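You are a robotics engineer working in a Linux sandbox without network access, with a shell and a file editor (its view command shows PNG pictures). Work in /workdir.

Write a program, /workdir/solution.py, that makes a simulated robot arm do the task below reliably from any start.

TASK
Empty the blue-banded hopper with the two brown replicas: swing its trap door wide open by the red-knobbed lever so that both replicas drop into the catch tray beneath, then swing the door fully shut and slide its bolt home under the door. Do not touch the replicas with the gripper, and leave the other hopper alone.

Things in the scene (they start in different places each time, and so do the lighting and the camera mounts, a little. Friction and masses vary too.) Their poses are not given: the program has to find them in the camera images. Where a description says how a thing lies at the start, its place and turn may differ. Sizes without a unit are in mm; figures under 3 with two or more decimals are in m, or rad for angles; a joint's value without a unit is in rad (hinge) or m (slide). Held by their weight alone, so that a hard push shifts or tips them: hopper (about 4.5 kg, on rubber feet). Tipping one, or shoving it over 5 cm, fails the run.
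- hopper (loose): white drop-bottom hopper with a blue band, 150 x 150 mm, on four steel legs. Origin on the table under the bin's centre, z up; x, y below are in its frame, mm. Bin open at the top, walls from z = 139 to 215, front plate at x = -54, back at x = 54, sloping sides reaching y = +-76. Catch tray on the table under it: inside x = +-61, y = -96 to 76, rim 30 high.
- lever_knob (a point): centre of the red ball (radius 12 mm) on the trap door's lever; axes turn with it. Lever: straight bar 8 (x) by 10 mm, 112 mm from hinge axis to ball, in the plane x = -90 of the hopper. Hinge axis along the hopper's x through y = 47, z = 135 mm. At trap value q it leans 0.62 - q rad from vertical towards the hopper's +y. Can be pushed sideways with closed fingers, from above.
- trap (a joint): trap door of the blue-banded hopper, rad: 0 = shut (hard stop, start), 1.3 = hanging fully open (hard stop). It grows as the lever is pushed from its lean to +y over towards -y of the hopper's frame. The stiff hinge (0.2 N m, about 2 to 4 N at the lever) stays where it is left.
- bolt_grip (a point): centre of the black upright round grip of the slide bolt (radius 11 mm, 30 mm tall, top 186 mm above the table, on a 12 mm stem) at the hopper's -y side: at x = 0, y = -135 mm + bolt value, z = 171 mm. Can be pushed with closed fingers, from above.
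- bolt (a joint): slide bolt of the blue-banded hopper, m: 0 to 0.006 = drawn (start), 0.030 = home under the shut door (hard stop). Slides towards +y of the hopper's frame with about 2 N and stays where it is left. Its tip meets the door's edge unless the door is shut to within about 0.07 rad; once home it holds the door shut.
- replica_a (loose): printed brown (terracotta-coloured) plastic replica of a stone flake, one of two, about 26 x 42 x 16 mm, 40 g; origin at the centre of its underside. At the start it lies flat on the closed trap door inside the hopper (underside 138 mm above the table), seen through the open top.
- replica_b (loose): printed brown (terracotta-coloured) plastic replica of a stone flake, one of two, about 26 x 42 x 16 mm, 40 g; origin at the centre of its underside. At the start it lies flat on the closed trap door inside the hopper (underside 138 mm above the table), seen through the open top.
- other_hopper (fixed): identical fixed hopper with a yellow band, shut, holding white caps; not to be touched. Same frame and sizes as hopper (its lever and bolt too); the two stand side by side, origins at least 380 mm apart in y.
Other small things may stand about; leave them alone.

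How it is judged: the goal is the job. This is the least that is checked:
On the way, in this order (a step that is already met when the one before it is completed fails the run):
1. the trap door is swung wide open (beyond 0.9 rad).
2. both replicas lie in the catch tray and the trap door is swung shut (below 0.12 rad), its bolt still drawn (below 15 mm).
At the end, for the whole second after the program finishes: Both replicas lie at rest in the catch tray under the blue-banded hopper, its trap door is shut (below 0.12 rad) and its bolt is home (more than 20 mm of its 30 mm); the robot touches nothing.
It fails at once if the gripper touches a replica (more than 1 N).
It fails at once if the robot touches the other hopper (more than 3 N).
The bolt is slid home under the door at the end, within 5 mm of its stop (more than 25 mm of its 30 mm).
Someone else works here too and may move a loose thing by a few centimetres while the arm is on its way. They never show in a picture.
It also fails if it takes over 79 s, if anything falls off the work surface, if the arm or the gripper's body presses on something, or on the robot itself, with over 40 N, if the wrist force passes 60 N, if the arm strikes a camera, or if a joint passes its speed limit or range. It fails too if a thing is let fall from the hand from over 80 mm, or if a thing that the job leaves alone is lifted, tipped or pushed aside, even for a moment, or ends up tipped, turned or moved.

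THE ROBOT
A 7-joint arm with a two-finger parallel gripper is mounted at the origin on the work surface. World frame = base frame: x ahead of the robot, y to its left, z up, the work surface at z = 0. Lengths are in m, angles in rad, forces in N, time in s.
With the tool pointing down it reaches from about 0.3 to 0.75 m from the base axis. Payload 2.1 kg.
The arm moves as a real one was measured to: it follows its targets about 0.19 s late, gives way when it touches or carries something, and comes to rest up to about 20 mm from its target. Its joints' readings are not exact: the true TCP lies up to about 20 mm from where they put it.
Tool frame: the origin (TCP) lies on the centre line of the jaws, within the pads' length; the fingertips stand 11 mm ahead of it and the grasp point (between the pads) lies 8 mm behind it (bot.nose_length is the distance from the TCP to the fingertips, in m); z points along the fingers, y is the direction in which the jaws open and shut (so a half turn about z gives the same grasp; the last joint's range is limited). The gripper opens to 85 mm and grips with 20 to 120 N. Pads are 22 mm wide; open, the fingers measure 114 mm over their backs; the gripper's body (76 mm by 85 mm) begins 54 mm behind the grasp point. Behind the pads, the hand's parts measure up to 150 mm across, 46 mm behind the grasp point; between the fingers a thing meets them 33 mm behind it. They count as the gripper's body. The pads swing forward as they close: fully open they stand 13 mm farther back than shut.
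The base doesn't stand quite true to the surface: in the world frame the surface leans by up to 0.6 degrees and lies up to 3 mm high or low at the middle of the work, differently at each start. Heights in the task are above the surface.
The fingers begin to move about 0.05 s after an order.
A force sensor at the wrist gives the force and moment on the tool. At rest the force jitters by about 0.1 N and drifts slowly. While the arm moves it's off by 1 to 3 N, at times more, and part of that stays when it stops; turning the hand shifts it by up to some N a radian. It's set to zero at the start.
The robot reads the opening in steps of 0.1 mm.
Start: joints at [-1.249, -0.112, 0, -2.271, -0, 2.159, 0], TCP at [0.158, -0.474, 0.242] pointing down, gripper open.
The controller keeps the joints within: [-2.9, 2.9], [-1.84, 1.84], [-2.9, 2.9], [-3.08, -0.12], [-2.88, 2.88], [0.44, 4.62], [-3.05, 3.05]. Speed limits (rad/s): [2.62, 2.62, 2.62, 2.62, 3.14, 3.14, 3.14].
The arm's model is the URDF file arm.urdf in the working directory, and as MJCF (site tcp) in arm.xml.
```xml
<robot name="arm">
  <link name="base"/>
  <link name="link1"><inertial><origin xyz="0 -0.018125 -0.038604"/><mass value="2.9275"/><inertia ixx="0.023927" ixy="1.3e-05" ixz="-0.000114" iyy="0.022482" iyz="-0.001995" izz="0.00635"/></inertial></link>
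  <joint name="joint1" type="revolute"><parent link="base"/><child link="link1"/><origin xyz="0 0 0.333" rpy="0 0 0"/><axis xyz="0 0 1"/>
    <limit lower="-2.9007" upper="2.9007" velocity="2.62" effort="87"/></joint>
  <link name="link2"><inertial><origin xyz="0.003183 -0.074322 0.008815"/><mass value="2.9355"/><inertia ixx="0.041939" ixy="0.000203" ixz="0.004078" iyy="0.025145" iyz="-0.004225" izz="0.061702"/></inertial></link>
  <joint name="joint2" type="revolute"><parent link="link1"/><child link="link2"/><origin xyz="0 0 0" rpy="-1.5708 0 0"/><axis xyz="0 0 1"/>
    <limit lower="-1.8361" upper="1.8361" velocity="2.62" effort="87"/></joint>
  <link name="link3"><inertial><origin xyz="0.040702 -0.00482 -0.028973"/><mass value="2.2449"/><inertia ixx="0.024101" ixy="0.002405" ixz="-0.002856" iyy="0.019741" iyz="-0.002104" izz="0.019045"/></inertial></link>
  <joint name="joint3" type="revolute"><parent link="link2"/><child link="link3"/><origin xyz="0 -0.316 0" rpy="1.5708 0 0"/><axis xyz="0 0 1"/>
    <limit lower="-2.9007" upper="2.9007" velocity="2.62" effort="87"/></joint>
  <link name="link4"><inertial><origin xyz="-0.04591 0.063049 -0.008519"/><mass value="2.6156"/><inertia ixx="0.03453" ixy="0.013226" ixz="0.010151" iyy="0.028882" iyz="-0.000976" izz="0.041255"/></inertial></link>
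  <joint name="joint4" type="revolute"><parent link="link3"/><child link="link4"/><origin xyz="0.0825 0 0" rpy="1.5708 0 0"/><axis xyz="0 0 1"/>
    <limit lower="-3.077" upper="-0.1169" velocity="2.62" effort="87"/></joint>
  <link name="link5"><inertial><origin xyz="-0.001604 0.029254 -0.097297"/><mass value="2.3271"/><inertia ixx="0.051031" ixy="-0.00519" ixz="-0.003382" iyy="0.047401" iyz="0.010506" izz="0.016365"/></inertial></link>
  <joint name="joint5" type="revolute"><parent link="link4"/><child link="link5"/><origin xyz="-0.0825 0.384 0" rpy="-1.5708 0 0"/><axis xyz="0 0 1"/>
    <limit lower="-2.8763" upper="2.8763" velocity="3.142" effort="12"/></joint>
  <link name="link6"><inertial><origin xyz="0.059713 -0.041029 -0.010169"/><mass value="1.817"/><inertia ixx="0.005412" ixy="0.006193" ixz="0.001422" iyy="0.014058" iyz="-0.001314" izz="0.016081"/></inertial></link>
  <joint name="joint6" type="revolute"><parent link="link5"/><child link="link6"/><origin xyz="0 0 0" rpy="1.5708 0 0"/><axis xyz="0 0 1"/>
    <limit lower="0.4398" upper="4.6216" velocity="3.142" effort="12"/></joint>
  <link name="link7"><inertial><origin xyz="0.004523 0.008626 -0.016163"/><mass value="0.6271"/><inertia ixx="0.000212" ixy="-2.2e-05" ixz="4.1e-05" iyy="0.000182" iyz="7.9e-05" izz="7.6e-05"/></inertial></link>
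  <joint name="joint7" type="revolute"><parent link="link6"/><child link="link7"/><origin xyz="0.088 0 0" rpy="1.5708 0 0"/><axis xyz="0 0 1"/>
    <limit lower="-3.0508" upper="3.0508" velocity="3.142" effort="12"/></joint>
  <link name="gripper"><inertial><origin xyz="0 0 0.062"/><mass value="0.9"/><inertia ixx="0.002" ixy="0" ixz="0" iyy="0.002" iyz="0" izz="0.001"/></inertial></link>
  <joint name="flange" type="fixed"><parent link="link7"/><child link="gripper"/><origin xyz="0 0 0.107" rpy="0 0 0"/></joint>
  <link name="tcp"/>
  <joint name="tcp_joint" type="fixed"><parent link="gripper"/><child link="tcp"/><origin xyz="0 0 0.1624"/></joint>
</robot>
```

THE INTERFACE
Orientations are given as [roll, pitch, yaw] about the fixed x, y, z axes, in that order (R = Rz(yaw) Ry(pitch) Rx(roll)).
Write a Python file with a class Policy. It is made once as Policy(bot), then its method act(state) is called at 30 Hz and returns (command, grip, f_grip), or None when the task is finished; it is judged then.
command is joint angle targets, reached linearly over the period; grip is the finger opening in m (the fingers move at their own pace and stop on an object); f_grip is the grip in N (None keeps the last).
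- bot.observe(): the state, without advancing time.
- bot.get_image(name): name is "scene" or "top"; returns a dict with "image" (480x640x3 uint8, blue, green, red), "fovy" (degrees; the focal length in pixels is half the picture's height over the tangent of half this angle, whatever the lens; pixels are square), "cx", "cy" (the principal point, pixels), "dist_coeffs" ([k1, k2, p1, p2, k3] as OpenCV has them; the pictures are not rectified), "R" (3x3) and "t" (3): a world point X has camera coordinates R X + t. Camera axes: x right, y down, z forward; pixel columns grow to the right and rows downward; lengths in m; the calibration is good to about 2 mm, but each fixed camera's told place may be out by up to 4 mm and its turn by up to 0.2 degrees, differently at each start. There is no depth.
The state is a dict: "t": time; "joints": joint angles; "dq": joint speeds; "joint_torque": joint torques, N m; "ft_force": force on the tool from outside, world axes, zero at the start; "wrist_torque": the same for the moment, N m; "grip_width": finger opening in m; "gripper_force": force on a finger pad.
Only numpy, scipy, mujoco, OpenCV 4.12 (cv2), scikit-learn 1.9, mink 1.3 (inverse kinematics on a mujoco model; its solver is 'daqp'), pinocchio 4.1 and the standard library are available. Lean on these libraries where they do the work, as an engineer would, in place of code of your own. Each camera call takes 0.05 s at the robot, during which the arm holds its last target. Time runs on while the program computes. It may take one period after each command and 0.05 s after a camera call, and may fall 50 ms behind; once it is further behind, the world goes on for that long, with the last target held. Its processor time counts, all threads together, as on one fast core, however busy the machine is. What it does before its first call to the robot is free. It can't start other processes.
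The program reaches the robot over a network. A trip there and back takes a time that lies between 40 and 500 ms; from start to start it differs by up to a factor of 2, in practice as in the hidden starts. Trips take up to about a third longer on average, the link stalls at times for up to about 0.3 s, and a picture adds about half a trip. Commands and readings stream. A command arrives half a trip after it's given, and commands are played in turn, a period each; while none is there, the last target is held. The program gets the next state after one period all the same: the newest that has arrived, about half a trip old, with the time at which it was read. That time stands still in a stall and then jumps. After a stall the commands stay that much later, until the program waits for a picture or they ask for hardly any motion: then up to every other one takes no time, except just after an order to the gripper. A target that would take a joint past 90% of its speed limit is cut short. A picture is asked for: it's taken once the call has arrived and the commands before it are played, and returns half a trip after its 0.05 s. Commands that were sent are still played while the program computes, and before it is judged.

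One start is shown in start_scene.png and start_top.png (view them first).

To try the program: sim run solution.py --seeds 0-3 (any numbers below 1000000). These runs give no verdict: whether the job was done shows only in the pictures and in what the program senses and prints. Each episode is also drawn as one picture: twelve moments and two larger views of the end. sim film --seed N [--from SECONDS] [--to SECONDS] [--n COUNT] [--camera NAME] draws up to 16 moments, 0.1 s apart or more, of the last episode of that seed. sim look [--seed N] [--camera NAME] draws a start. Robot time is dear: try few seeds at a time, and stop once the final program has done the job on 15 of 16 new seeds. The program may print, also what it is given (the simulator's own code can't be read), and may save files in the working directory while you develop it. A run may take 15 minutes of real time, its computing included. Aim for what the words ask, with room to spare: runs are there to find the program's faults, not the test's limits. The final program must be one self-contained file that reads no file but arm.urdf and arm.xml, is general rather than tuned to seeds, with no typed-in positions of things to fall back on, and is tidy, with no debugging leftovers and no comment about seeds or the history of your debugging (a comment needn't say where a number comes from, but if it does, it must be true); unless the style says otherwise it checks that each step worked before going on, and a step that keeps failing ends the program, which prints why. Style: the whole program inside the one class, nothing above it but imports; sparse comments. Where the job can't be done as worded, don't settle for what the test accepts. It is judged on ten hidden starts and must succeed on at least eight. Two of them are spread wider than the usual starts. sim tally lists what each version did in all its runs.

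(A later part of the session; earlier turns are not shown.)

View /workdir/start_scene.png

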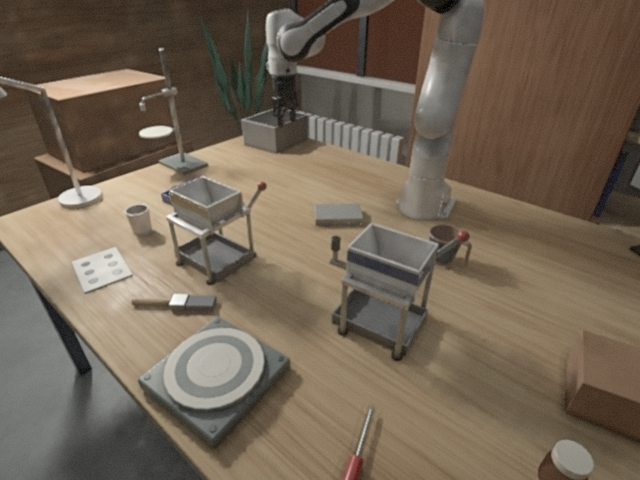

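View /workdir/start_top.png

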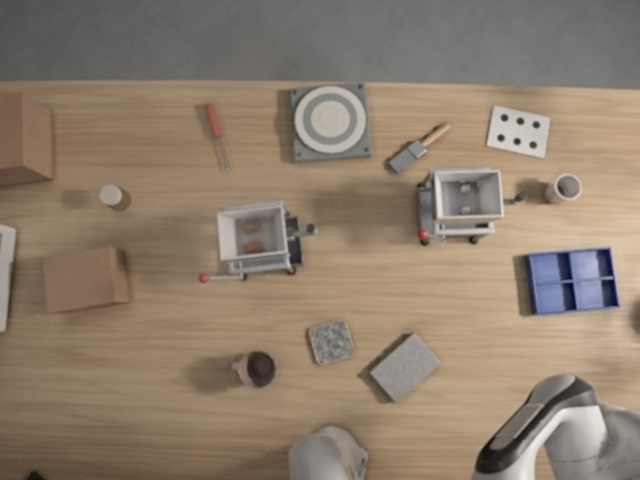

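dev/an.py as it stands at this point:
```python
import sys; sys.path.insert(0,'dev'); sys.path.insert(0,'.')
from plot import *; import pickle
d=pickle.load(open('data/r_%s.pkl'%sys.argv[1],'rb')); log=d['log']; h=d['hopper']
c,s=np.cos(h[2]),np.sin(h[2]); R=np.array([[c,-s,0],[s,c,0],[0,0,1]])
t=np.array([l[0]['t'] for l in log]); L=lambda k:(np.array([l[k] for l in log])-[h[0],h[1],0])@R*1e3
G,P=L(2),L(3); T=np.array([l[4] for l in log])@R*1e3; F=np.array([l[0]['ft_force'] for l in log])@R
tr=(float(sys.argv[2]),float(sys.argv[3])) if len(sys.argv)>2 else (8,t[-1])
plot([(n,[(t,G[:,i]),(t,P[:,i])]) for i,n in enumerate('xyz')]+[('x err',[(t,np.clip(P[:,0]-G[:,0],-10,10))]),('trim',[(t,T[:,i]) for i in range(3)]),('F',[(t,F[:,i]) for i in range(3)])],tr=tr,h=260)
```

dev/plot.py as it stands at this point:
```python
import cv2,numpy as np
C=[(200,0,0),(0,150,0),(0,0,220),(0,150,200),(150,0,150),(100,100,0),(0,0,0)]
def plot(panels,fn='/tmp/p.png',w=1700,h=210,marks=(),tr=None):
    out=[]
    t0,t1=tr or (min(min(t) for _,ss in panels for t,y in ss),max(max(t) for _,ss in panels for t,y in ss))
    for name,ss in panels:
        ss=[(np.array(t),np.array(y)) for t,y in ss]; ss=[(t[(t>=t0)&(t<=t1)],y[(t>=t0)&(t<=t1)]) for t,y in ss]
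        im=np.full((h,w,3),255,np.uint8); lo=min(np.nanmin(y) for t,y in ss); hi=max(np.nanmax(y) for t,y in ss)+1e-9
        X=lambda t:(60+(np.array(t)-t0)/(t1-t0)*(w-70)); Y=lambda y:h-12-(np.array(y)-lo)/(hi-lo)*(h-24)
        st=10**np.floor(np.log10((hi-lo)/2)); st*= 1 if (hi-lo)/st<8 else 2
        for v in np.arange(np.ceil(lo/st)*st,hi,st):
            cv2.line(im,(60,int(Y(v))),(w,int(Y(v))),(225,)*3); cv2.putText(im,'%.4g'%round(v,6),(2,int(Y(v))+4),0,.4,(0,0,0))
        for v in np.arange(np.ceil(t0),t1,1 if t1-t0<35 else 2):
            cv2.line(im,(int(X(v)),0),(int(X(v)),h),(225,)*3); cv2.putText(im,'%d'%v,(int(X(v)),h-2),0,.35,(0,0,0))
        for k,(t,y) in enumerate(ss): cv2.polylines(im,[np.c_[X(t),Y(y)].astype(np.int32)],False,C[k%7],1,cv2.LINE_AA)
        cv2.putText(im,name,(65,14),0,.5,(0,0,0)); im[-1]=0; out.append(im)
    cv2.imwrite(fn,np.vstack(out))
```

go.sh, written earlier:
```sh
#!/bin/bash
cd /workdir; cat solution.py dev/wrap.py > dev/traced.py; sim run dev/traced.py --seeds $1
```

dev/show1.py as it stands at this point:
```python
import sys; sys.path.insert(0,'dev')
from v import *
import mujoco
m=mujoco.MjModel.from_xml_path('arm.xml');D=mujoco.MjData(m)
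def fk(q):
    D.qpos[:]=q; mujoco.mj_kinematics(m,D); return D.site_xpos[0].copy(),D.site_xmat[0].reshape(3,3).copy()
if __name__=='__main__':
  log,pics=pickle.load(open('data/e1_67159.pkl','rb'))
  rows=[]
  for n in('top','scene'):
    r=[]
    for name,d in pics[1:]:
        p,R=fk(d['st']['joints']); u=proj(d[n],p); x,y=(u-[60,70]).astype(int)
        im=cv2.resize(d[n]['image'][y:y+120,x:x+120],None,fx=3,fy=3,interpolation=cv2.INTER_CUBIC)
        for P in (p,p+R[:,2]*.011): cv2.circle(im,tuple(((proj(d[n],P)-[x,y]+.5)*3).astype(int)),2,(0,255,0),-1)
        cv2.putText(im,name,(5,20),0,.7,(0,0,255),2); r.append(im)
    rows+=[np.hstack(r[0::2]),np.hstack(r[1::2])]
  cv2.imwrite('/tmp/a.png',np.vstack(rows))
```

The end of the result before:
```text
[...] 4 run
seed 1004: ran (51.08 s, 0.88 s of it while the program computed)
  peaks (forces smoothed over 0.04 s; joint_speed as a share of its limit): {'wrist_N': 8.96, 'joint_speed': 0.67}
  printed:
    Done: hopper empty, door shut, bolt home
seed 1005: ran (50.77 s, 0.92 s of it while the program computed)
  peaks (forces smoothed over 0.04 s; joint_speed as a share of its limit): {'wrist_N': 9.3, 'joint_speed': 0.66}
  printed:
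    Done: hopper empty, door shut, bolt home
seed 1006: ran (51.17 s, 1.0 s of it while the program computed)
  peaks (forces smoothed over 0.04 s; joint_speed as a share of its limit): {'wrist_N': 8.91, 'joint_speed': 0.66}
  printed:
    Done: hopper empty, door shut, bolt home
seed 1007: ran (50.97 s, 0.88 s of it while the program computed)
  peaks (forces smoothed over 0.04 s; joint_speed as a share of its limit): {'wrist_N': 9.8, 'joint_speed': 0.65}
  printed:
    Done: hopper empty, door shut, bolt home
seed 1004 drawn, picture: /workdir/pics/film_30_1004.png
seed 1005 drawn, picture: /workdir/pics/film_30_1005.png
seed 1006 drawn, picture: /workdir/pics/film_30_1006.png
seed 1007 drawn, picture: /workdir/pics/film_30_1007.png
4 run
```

```bash
cd /workdir; cat > dev/sheet.py <<'E'
import sys,glob,cv2,numpy as np
T=[]
for s in sys.argv[1:]:
    im=cv2.imread(glob.glob(f'pics/film_*_{s}.png')[-1])[675:]
    a=cv2.resize(im[120:320,100:500],None,fx=1.25,fy=1.25,interpolation=cv2.INTER_CUBIC); b=cv2.resize(im[150:370,720:1120],(455,250),interpolation=cv2.INTER_CUBIC)
    t=np.hstack([a,b]); t=(255*(t/255.)**.8).astype(np.uint8); cv2.putText(t,s,(5,20),0,.7,(0,0,255),2); T.append(t)
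cv2.imwrite('/tmp/a.png',np.vstack([np.hstack(T[i:i+2]) for i in range(0,len(T),2)]))
E
python dev/sheet.py $(seq 1000 1007)
```

View /tmp/a.png

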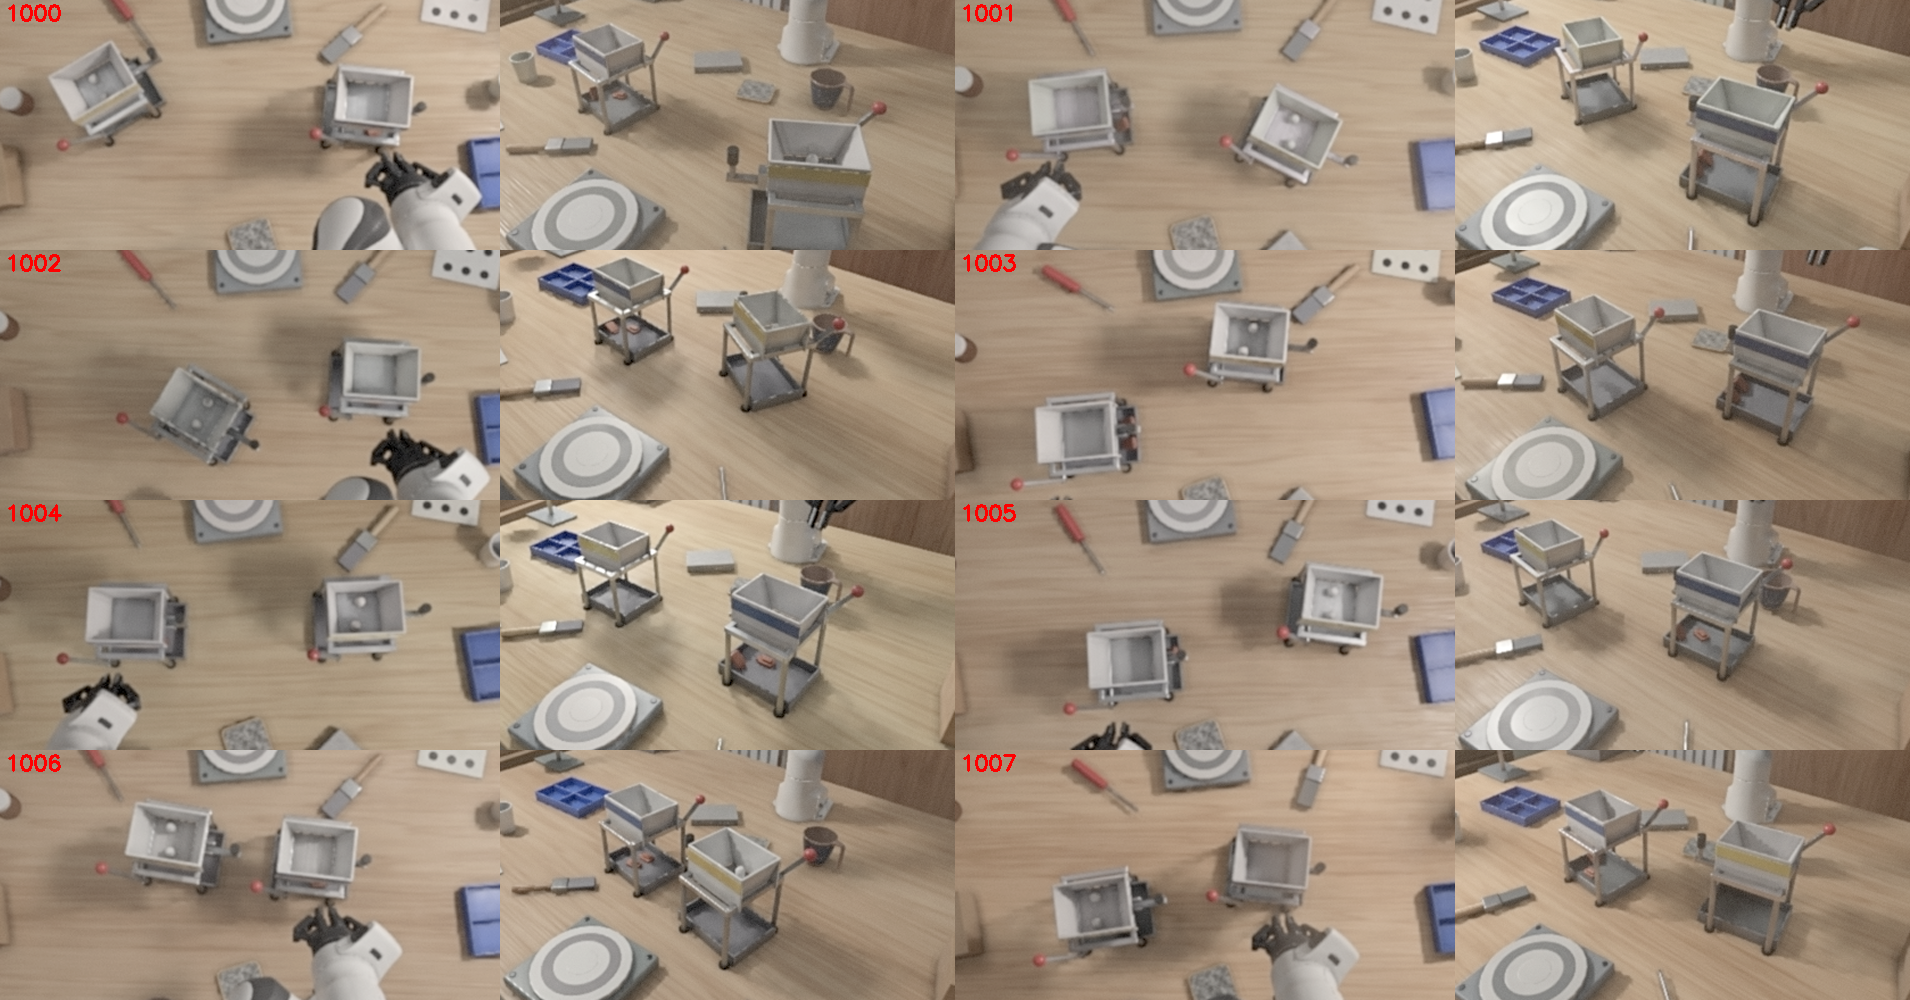

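```bash
cd /workdir; sim run solution.py --seeds 1008-1011 | grep -v drawn; sim run solution.py --seeds 1012-1015 | grep -v drawn; python dev/sheet.py $(seq 1008 1015)
```

View /tmp/a.png

```text
seed 1008: ran (50.02 s, 0.94 s of it while the program computed)
  peaks (forces smoothed over 0.04 s; joint_speed as a share of its limit): {'wrist_N': 8.03, 'joint_speed': 0.66}
  printed:
    Done: hopper empty, door shut, bolt home
seed 1009: ran (51.37 s, 1.08 s of it while the program computed)
  peaks (forces smoothed over 0.04 s; joint_speed as a share of its limit): {'wrist_N': 8.16, 'joint_speed': 0.68}
  printed:
    Done: hopper empty, door shut, bolt home
seed 1010: ran (48.59 s, 0.89 s of it while the program computed)
  peaks (forces smoothed over 0.04 s; joint_speed as a share of its limit): {'wrist_N': 13.92, 'joint_speed': 0.66}
  printed:
    Done: hopper empty, door shut, bolt home
seed 1011: ran (50.2 s, 1.02 s of it while the program computed)
  peaks (forces smoothed over 0.04 s; joint_speed as a share of its limit): {'wrist_N': 7.67, 'joint_speed': 0.66}
  printed:
    Done: hopper empty, door shut, bolt home
4 run
seed 1012: ran (51.88 s, 1.02 s of it while the program computed)
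  peaks (forces smoothed over 0.04 s; joint_speed as a share of its limit): {'wrist_N': 8.28, 'joint_speed': 0.68}
  printed:
    Done: hopper empty, door shut, bolt home
seed 1013: ran (52.91 s, 0.96 s of it while the program computed)
  peaks (forces smoothed over 0.04 s; joint_speed as a share of its limit): {'wrist_N': 8.84, 'joint_speed': 0.66}
  printed:
    Done: hopper empty, door shut, bolt home
seed 1014: ran (49.22 s, 0.99 s of it while the program computed)
  peaks (forces smoothed over 0.04 s; joint_speed as a share of its limit): {'wrist_N': 8.23, 'joint_speed': 0.65}
  printed:
    Done: hopper empty, door shut, bolt home
seed 1015: ran (51.26 s, 1.1 s of it while the program computed)
  peaks (forces smoothed over 0.04 s; joint_speed as a share of its limit): {'wrist_N': 8.33, 'joint_speed': 0.66}
  printed:
    Done: hopper empty, door shut, bolt home
4 run
```

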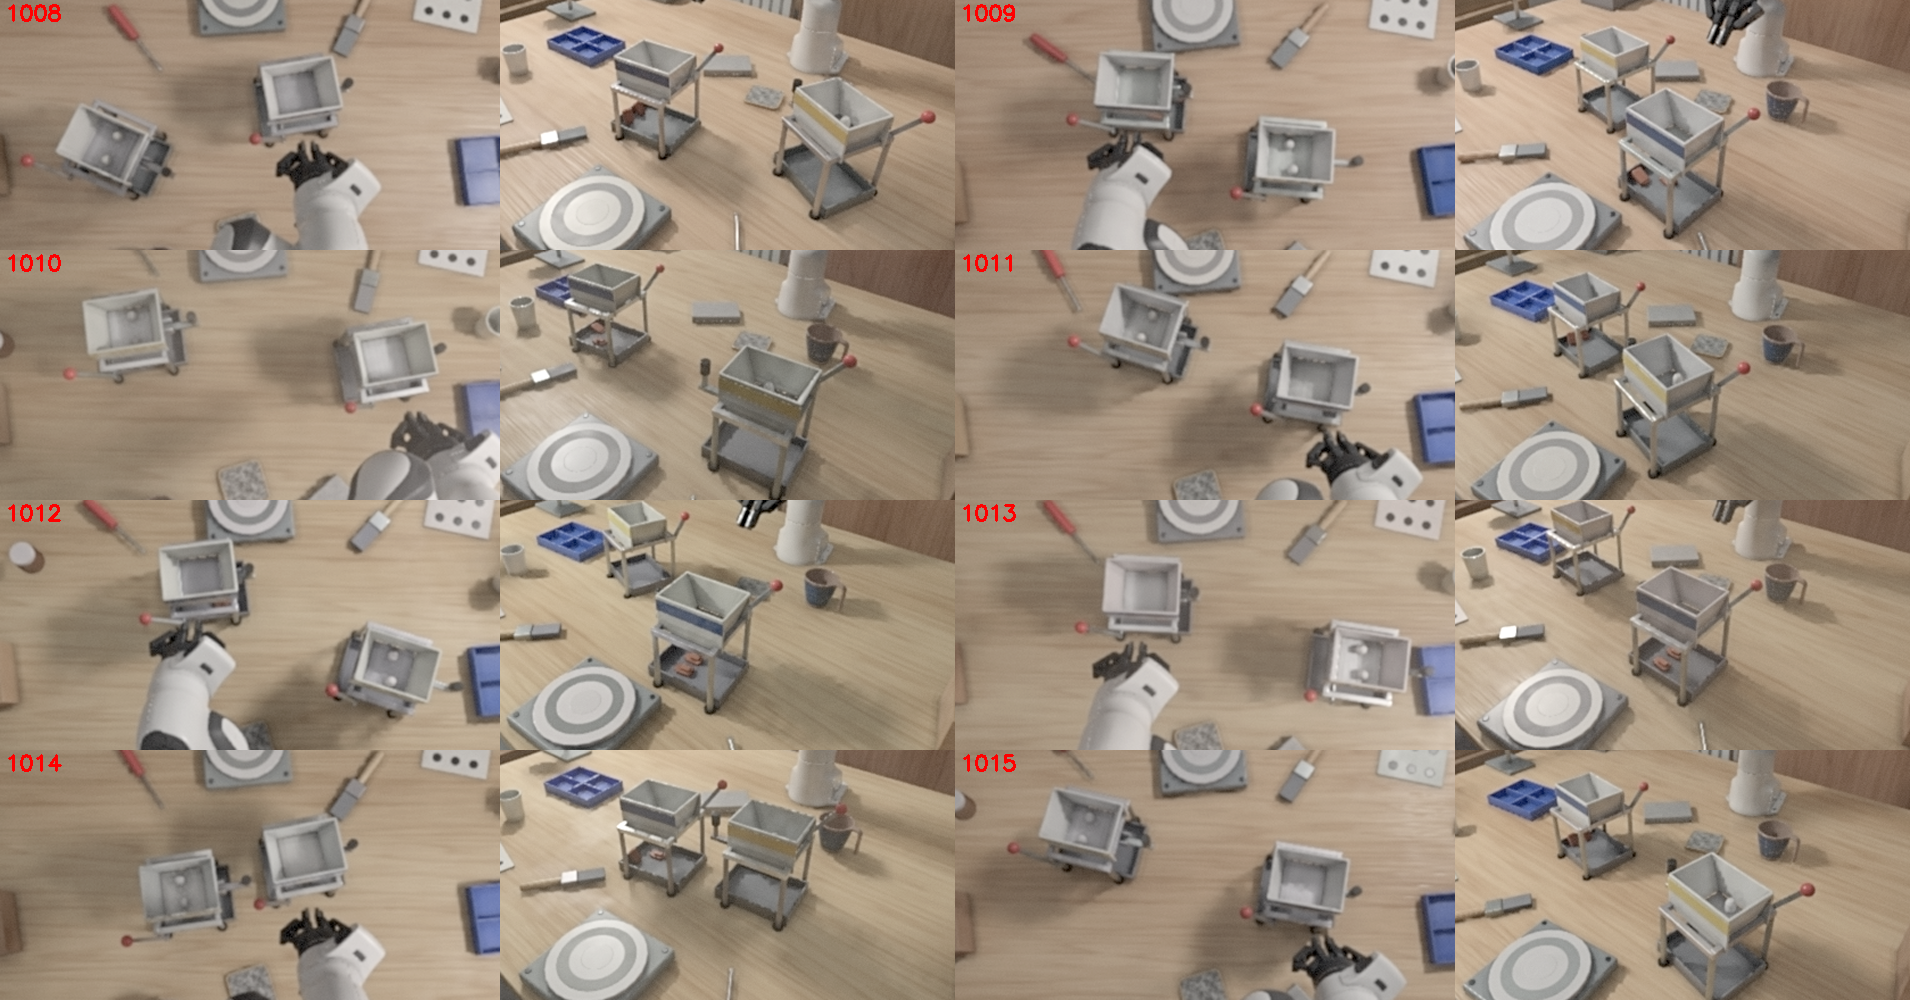

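```bash
cd /workdir; dev/go.sh 1010 | tee /tmp/o.txt; python dev/an.py $(grep -o 'saved [0-9]*' /tmp/o.txt | cut -d' ' -f2) 8 48
python - <<'E'
import glob,cv2,numpy as np
T=[]
for s in range(1000,1016):
    im=cv2.imread(sorted(glob.glob(f'pics/film_*_{s}.png'))[0]); a=im[70:200,60:280].astype(float); b=im[450+70:450+200,960:1180].astype(float)
    g=lambda x:cv2.cvtColor(x.astype(np.uint8),6)
    t=cv2.resize(np.dstack([g(b),g(b),g(a)]),None,fx=2,fy=2,interpolation=cv2.INTER_CUBIC); cv2.putText(t,str(s),(5,20),0,.7,(0,255,255),2); T.append(t)
cv2.imwrite('/tmp/a.png',np.vstack([np.hstack(T[i:i+4]) for i in range(0,16,4)]))
E
sim tally
```

View /tmp/p.png

View /tmp/a.png

```text
seed 1010: ran (48.68 s, 1.03 s of it while the program computed)
  peaks (forces smoothed over 0.04 s; joint_speed as a share of its limit): {'wrist_N': 13.67, 'joint_speed': 0.66}
  printed:
      0.4 found [ 0.5481 -0.2955  0.1944] [0.6042 0.2464 0.1704] [ 0.1 -0. ] {'top': 0.5, 'scene': 0.58} {'top': -0.012, 'scene': -0.004} brown 0.2578
      4.8 fingers scene [3.4 2.8] 0.57
      4.8 fingers top [-7.   0.6] 0.59
      8.2 fingers scene [-0.2  0.4] 0.66
     18.5 work: pinch False dir [-0. -0. -1.] room 0.0287 -> stop True ymax-end -0.0005 minwidth 0.005
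     19.1 look ('scene',) moved [0.7 0.  0. ] trap 1.292 [0.58]
     29.4 work: pinch False dir [-0. -0. -1.] room 0.0255 -> stop True ymax-end 0.0016 minwidth 0.005
     31.8 look ('scene', 'top') moved [0.  0.3 0. ] trap 0.0 [0.59, 0.47] brown 0.0
     36.1 fingers scene [-0.2  0.6] 0.76
     44.9 work: pinch False dir [-0. -0. -1.] room 0.0394 -> stop True ymax-end 0.0334 minwidth 0.0119
     47.2 look ('scene', 'top') moved [-0.3  0.  -4. ] trap 0.0 [0.58, 0.48] brown 0.0
     47.2 bolt slid 0.026
    Done: hopper empty, door shut, bolt home
    saved 72808 cal [  2.4   2.    2.6  -4.9   2.5 -12.9   0.   -0.8   5.6  -0.8]
seed 1010 drawn, picture: /workdir/pics/film_39_1010.png
1 run
version 1, dev/cap.py: 8 runs, on seeds 0-7; peak wrist force 0 N, highest fall 0 mm, largest shift of a thing to be left alone 0 mm
version 2, dev/e1.py: 1 runs, on seeds 6; peak wrist force 2 N, highest fall 0 mm, largest shift of a thing to be left alone 0 mm
version 3, dev/traced.py: 1 runs, on seeds 6; peak wrist force 8 N, highest fall 31 mm, largest shift of a thing to be left alone 0 mm
version 4, dev/traced.py: 4 runs, on seeds 0-3; peak wrist force 9 N, highest fall 44 mm, largest shift of a thing to be left alone 0 mm
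version 5, dev/traced.py: 4 runs, on seeds 136,158,198,211; peak wrist force 12 N, highest fall 43 mm, largest shift of a thing to be left alone 0 mm
version 6, dev/traced.py: 4 runs, on seeds 111,136,140,190; peak wrist force 9 N, highest fall 33 mm, largest shift of a thing to be left alone 0 mm
version 7, solution.py as it stands: 16 runs, on seeds 1000-1015; peak wrist force 14 N, highest fall 46 mm, largest shift of a thing to be left alone 0 mm
version 8, dev/traced.py: 1 runs, on seeds 1010; peak wrist force 14 N, highest fall 33 mm, largest shift of a thing to be left alone 0 mm
```

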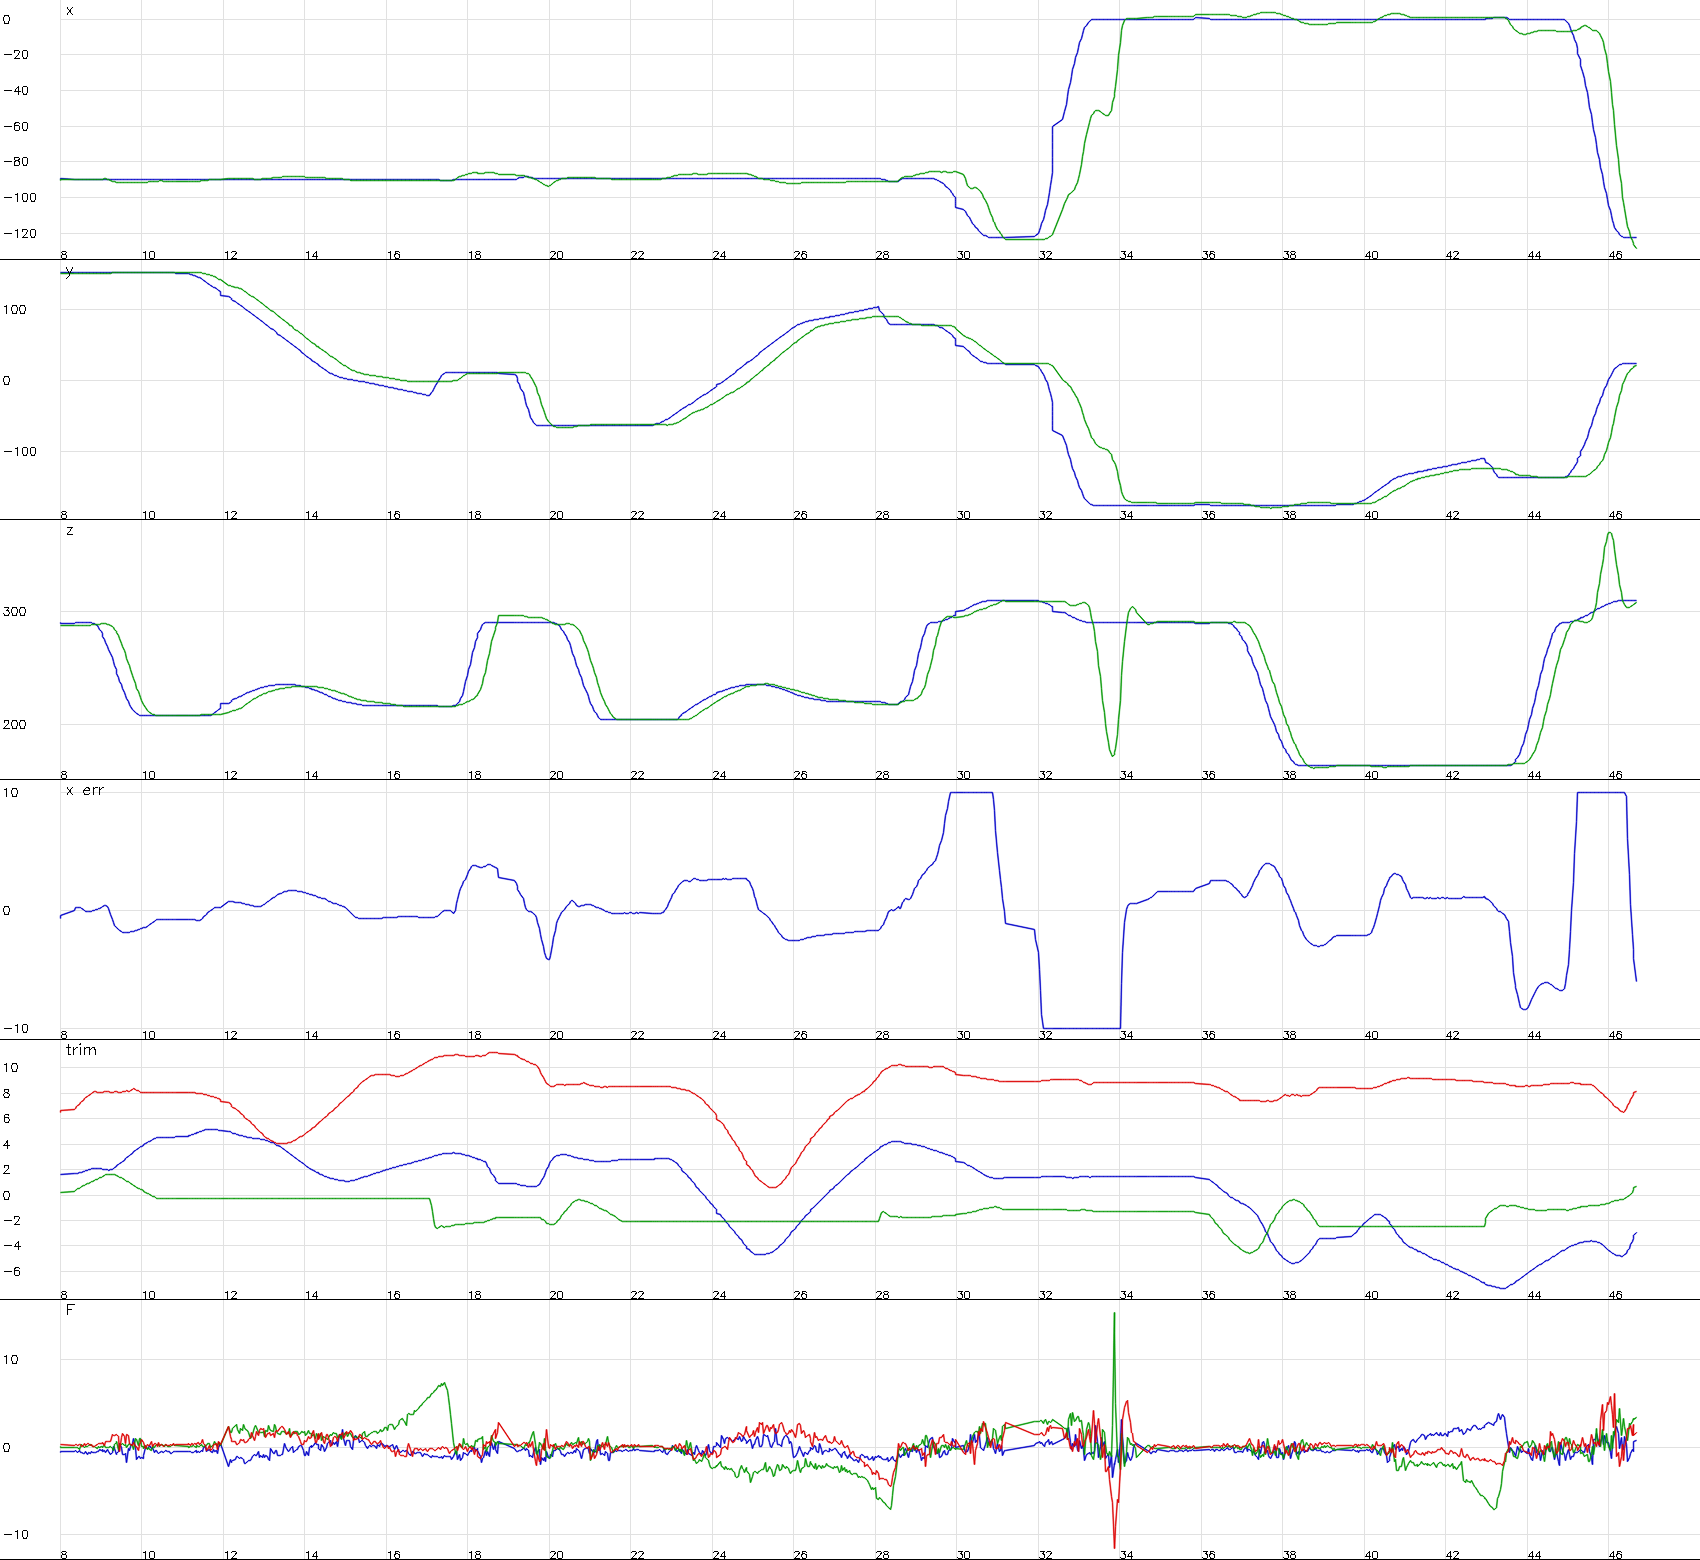

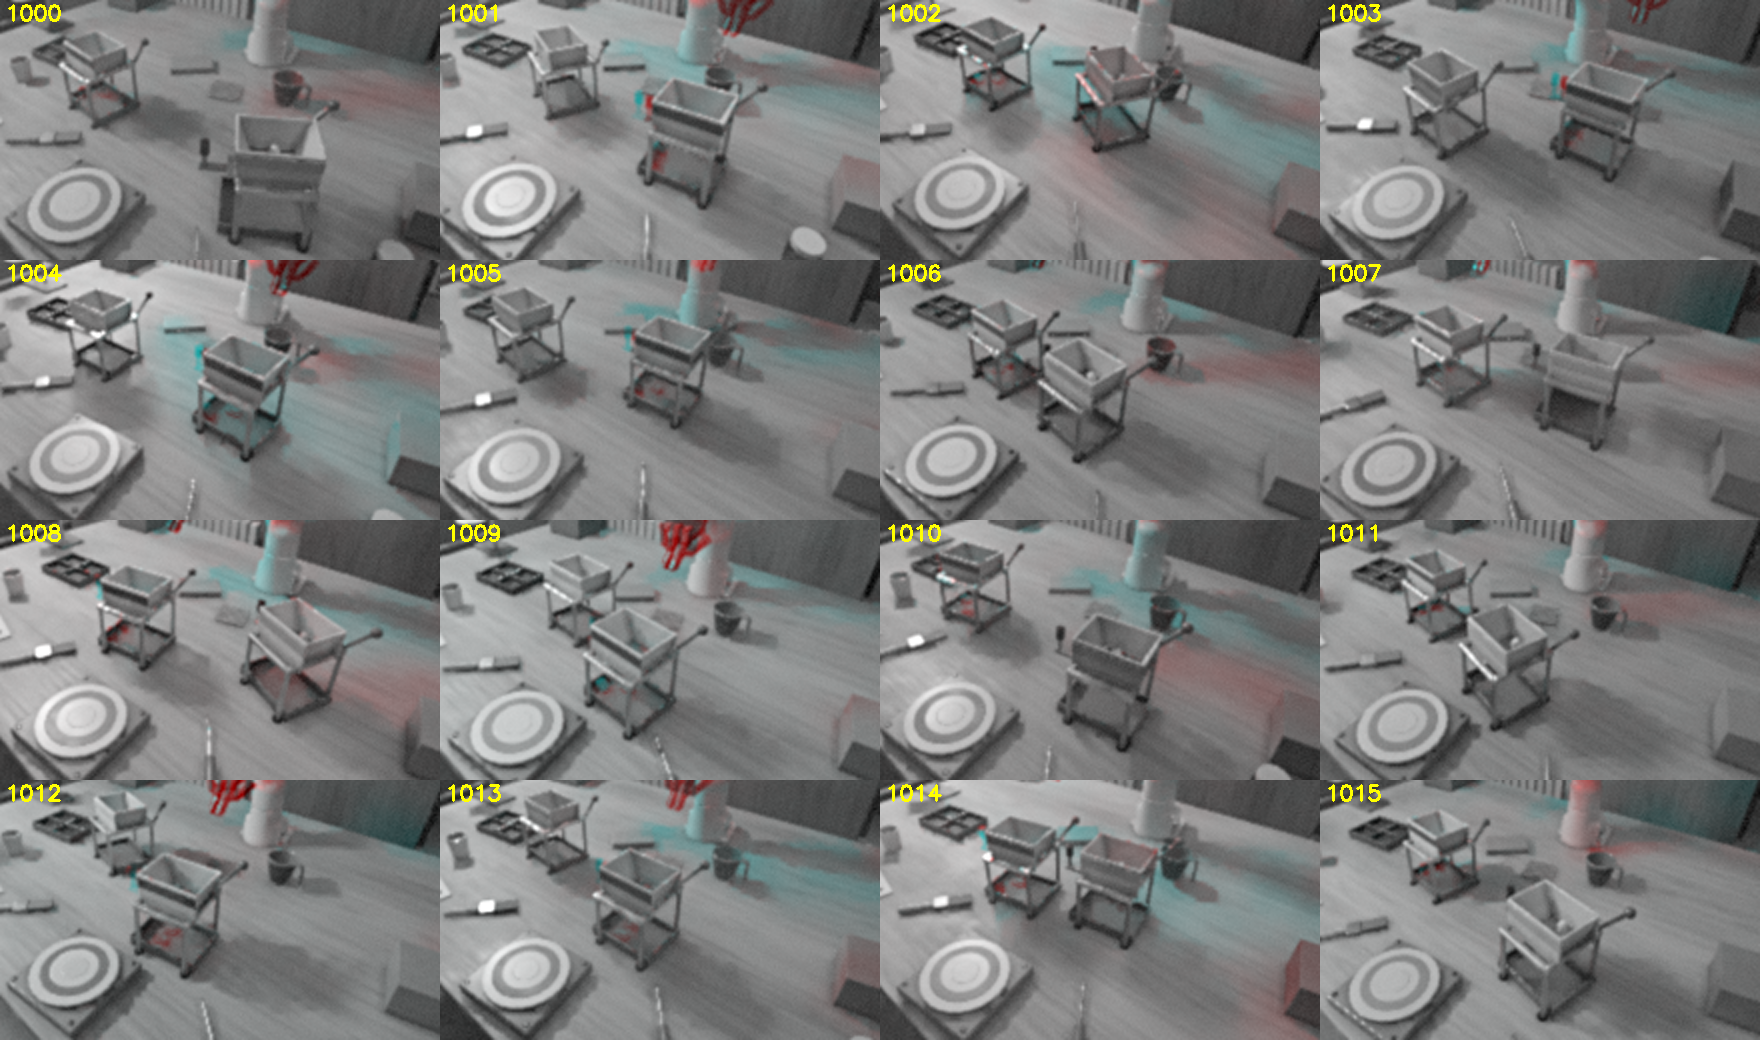

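```bash
cd /workdir; export OMP_NUM_THREADS=1; python - <<'E'
import sys,pickle,glob; sys.path.insert(0,'dev')
from plot import *
log=pickle.load(open('data/r_72808.pkl','rb'))['log']
t=np.array([l[0]['t'] for l in log]);q=np.array([l[0]['joints'] for l in log]);c=np.array([l[1] for l in log]);P=np.array([l[3] for l in log])
i0,i1=np.searchsorted(t,[31.5,35.2]); n=np.arange(i1-i0)/30
plot([('j%d'%(j+1),[(n,c[i0:i1,j]),(n,q[i0:i1,j])]) for j in (0,1,3,4,5,6)]+[('z',[(n,P[i0:i1,2])]),('t',[(n,t[i0:i1])])],h=180,w=1200)
for f in sorted(glob.glob('data/r_[0-9]*.pkl')):
    d=pickle.load(open(f,'rb')); log=d['log']; G=np.array([l[2] for l in log]);P=np.array([l[3] for l in log]);c=np.array([l[1] for l in log])
    ok=[i for i in range(60,len(G)) if G[i-25:i+1,2].min()>.2895]
    print(f,d['hopper'].round(2),'lowest in transit %.3f'%P[ok,2].min(),'max cmd speed',(np.abs(c[3:]-c[:-3]).max(0)*10).round(1))
E
```

View /tmp/p.png

```text
data/r_13761.pkl [ 0.56  0.13 -0.16] lowest in transit 0.285 max cmd speed [0.8 0.8 0.1 1.  1.1 0.9 2.5]
data/r_45114.pkl [ 0.48  0.28 -0.19] lowest in transit 0.286 max cmd speed [0.9 0.8 0.1 1.1 1.  0.7 2.7]
data/r_49184.pkl [0.55 0.13 0.06] lowest in transit 0.288 max cmd speed [0.9 0.7 0.1 0.9 0.8 0.7 2.1]
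data/r_51599.pkl [0.5  0.11 0.03] lowest in transit 0.280 max cmd speed [0.9 1.3 0.1 1.6 1.1 1.3 2.1]
data/r_5205.pkl [0.49 0.24 0.06] lowest in transit 0.287 max cmd speed [0.9 0.6 0.1 0.8 0.9 0.6 2.6]
data/r_56330.pkl [ 0.53 -0.3   0.03] lowest in transit 0.286 max cmd speed [0.6 0.9 0.1 1.3 1.1 0.8 2.5]
data/r_65658.pkl [ 0.51  0.26 -0.05] lowest in transit 0.287 max cmd speed [0.9 0.7 0.  0.9 0.9 0.7 2.6]
data/r_72808.pkl [ 0.55 -0.3   0.19] lowest in transit 0.171 max cmd speed [0.6 1.2 0.1 1.9 1.2 1.2 2.5]
data/r_79946.pkl [ 0.59  0.09 -0.05] lowest in transit 0.287 max cmd speed [0.9 0.8 0.1 1.  0.9 0.9 2. ]
data/r_89705.pkl [ 0.64 -0.08  0.04] lowest in transit 0.287 max cmd speed [0.8 0.9 0.1 1.4 1.1 1.1 2.1]
data/r_9565.pkl [ 0.59  0.27 -0.11] lowest in transit 0.287 max cmd speed [0.8 0.8 0.1 1.2 1.3 1.  2.7]
data/r_96223.pkl [ 0.59 -0.13  0.18] lowest in transit 0.285 max cmd speed [0.8 1.  0.1 1.5 1.2 1.1 2.3]
data/r_99421.pkl [0.52 0.08 0.06] lowest in transit 0.288 max cmd speed [0.9 0.7 0.1 0.7 1.8 0.7 1.6]
```

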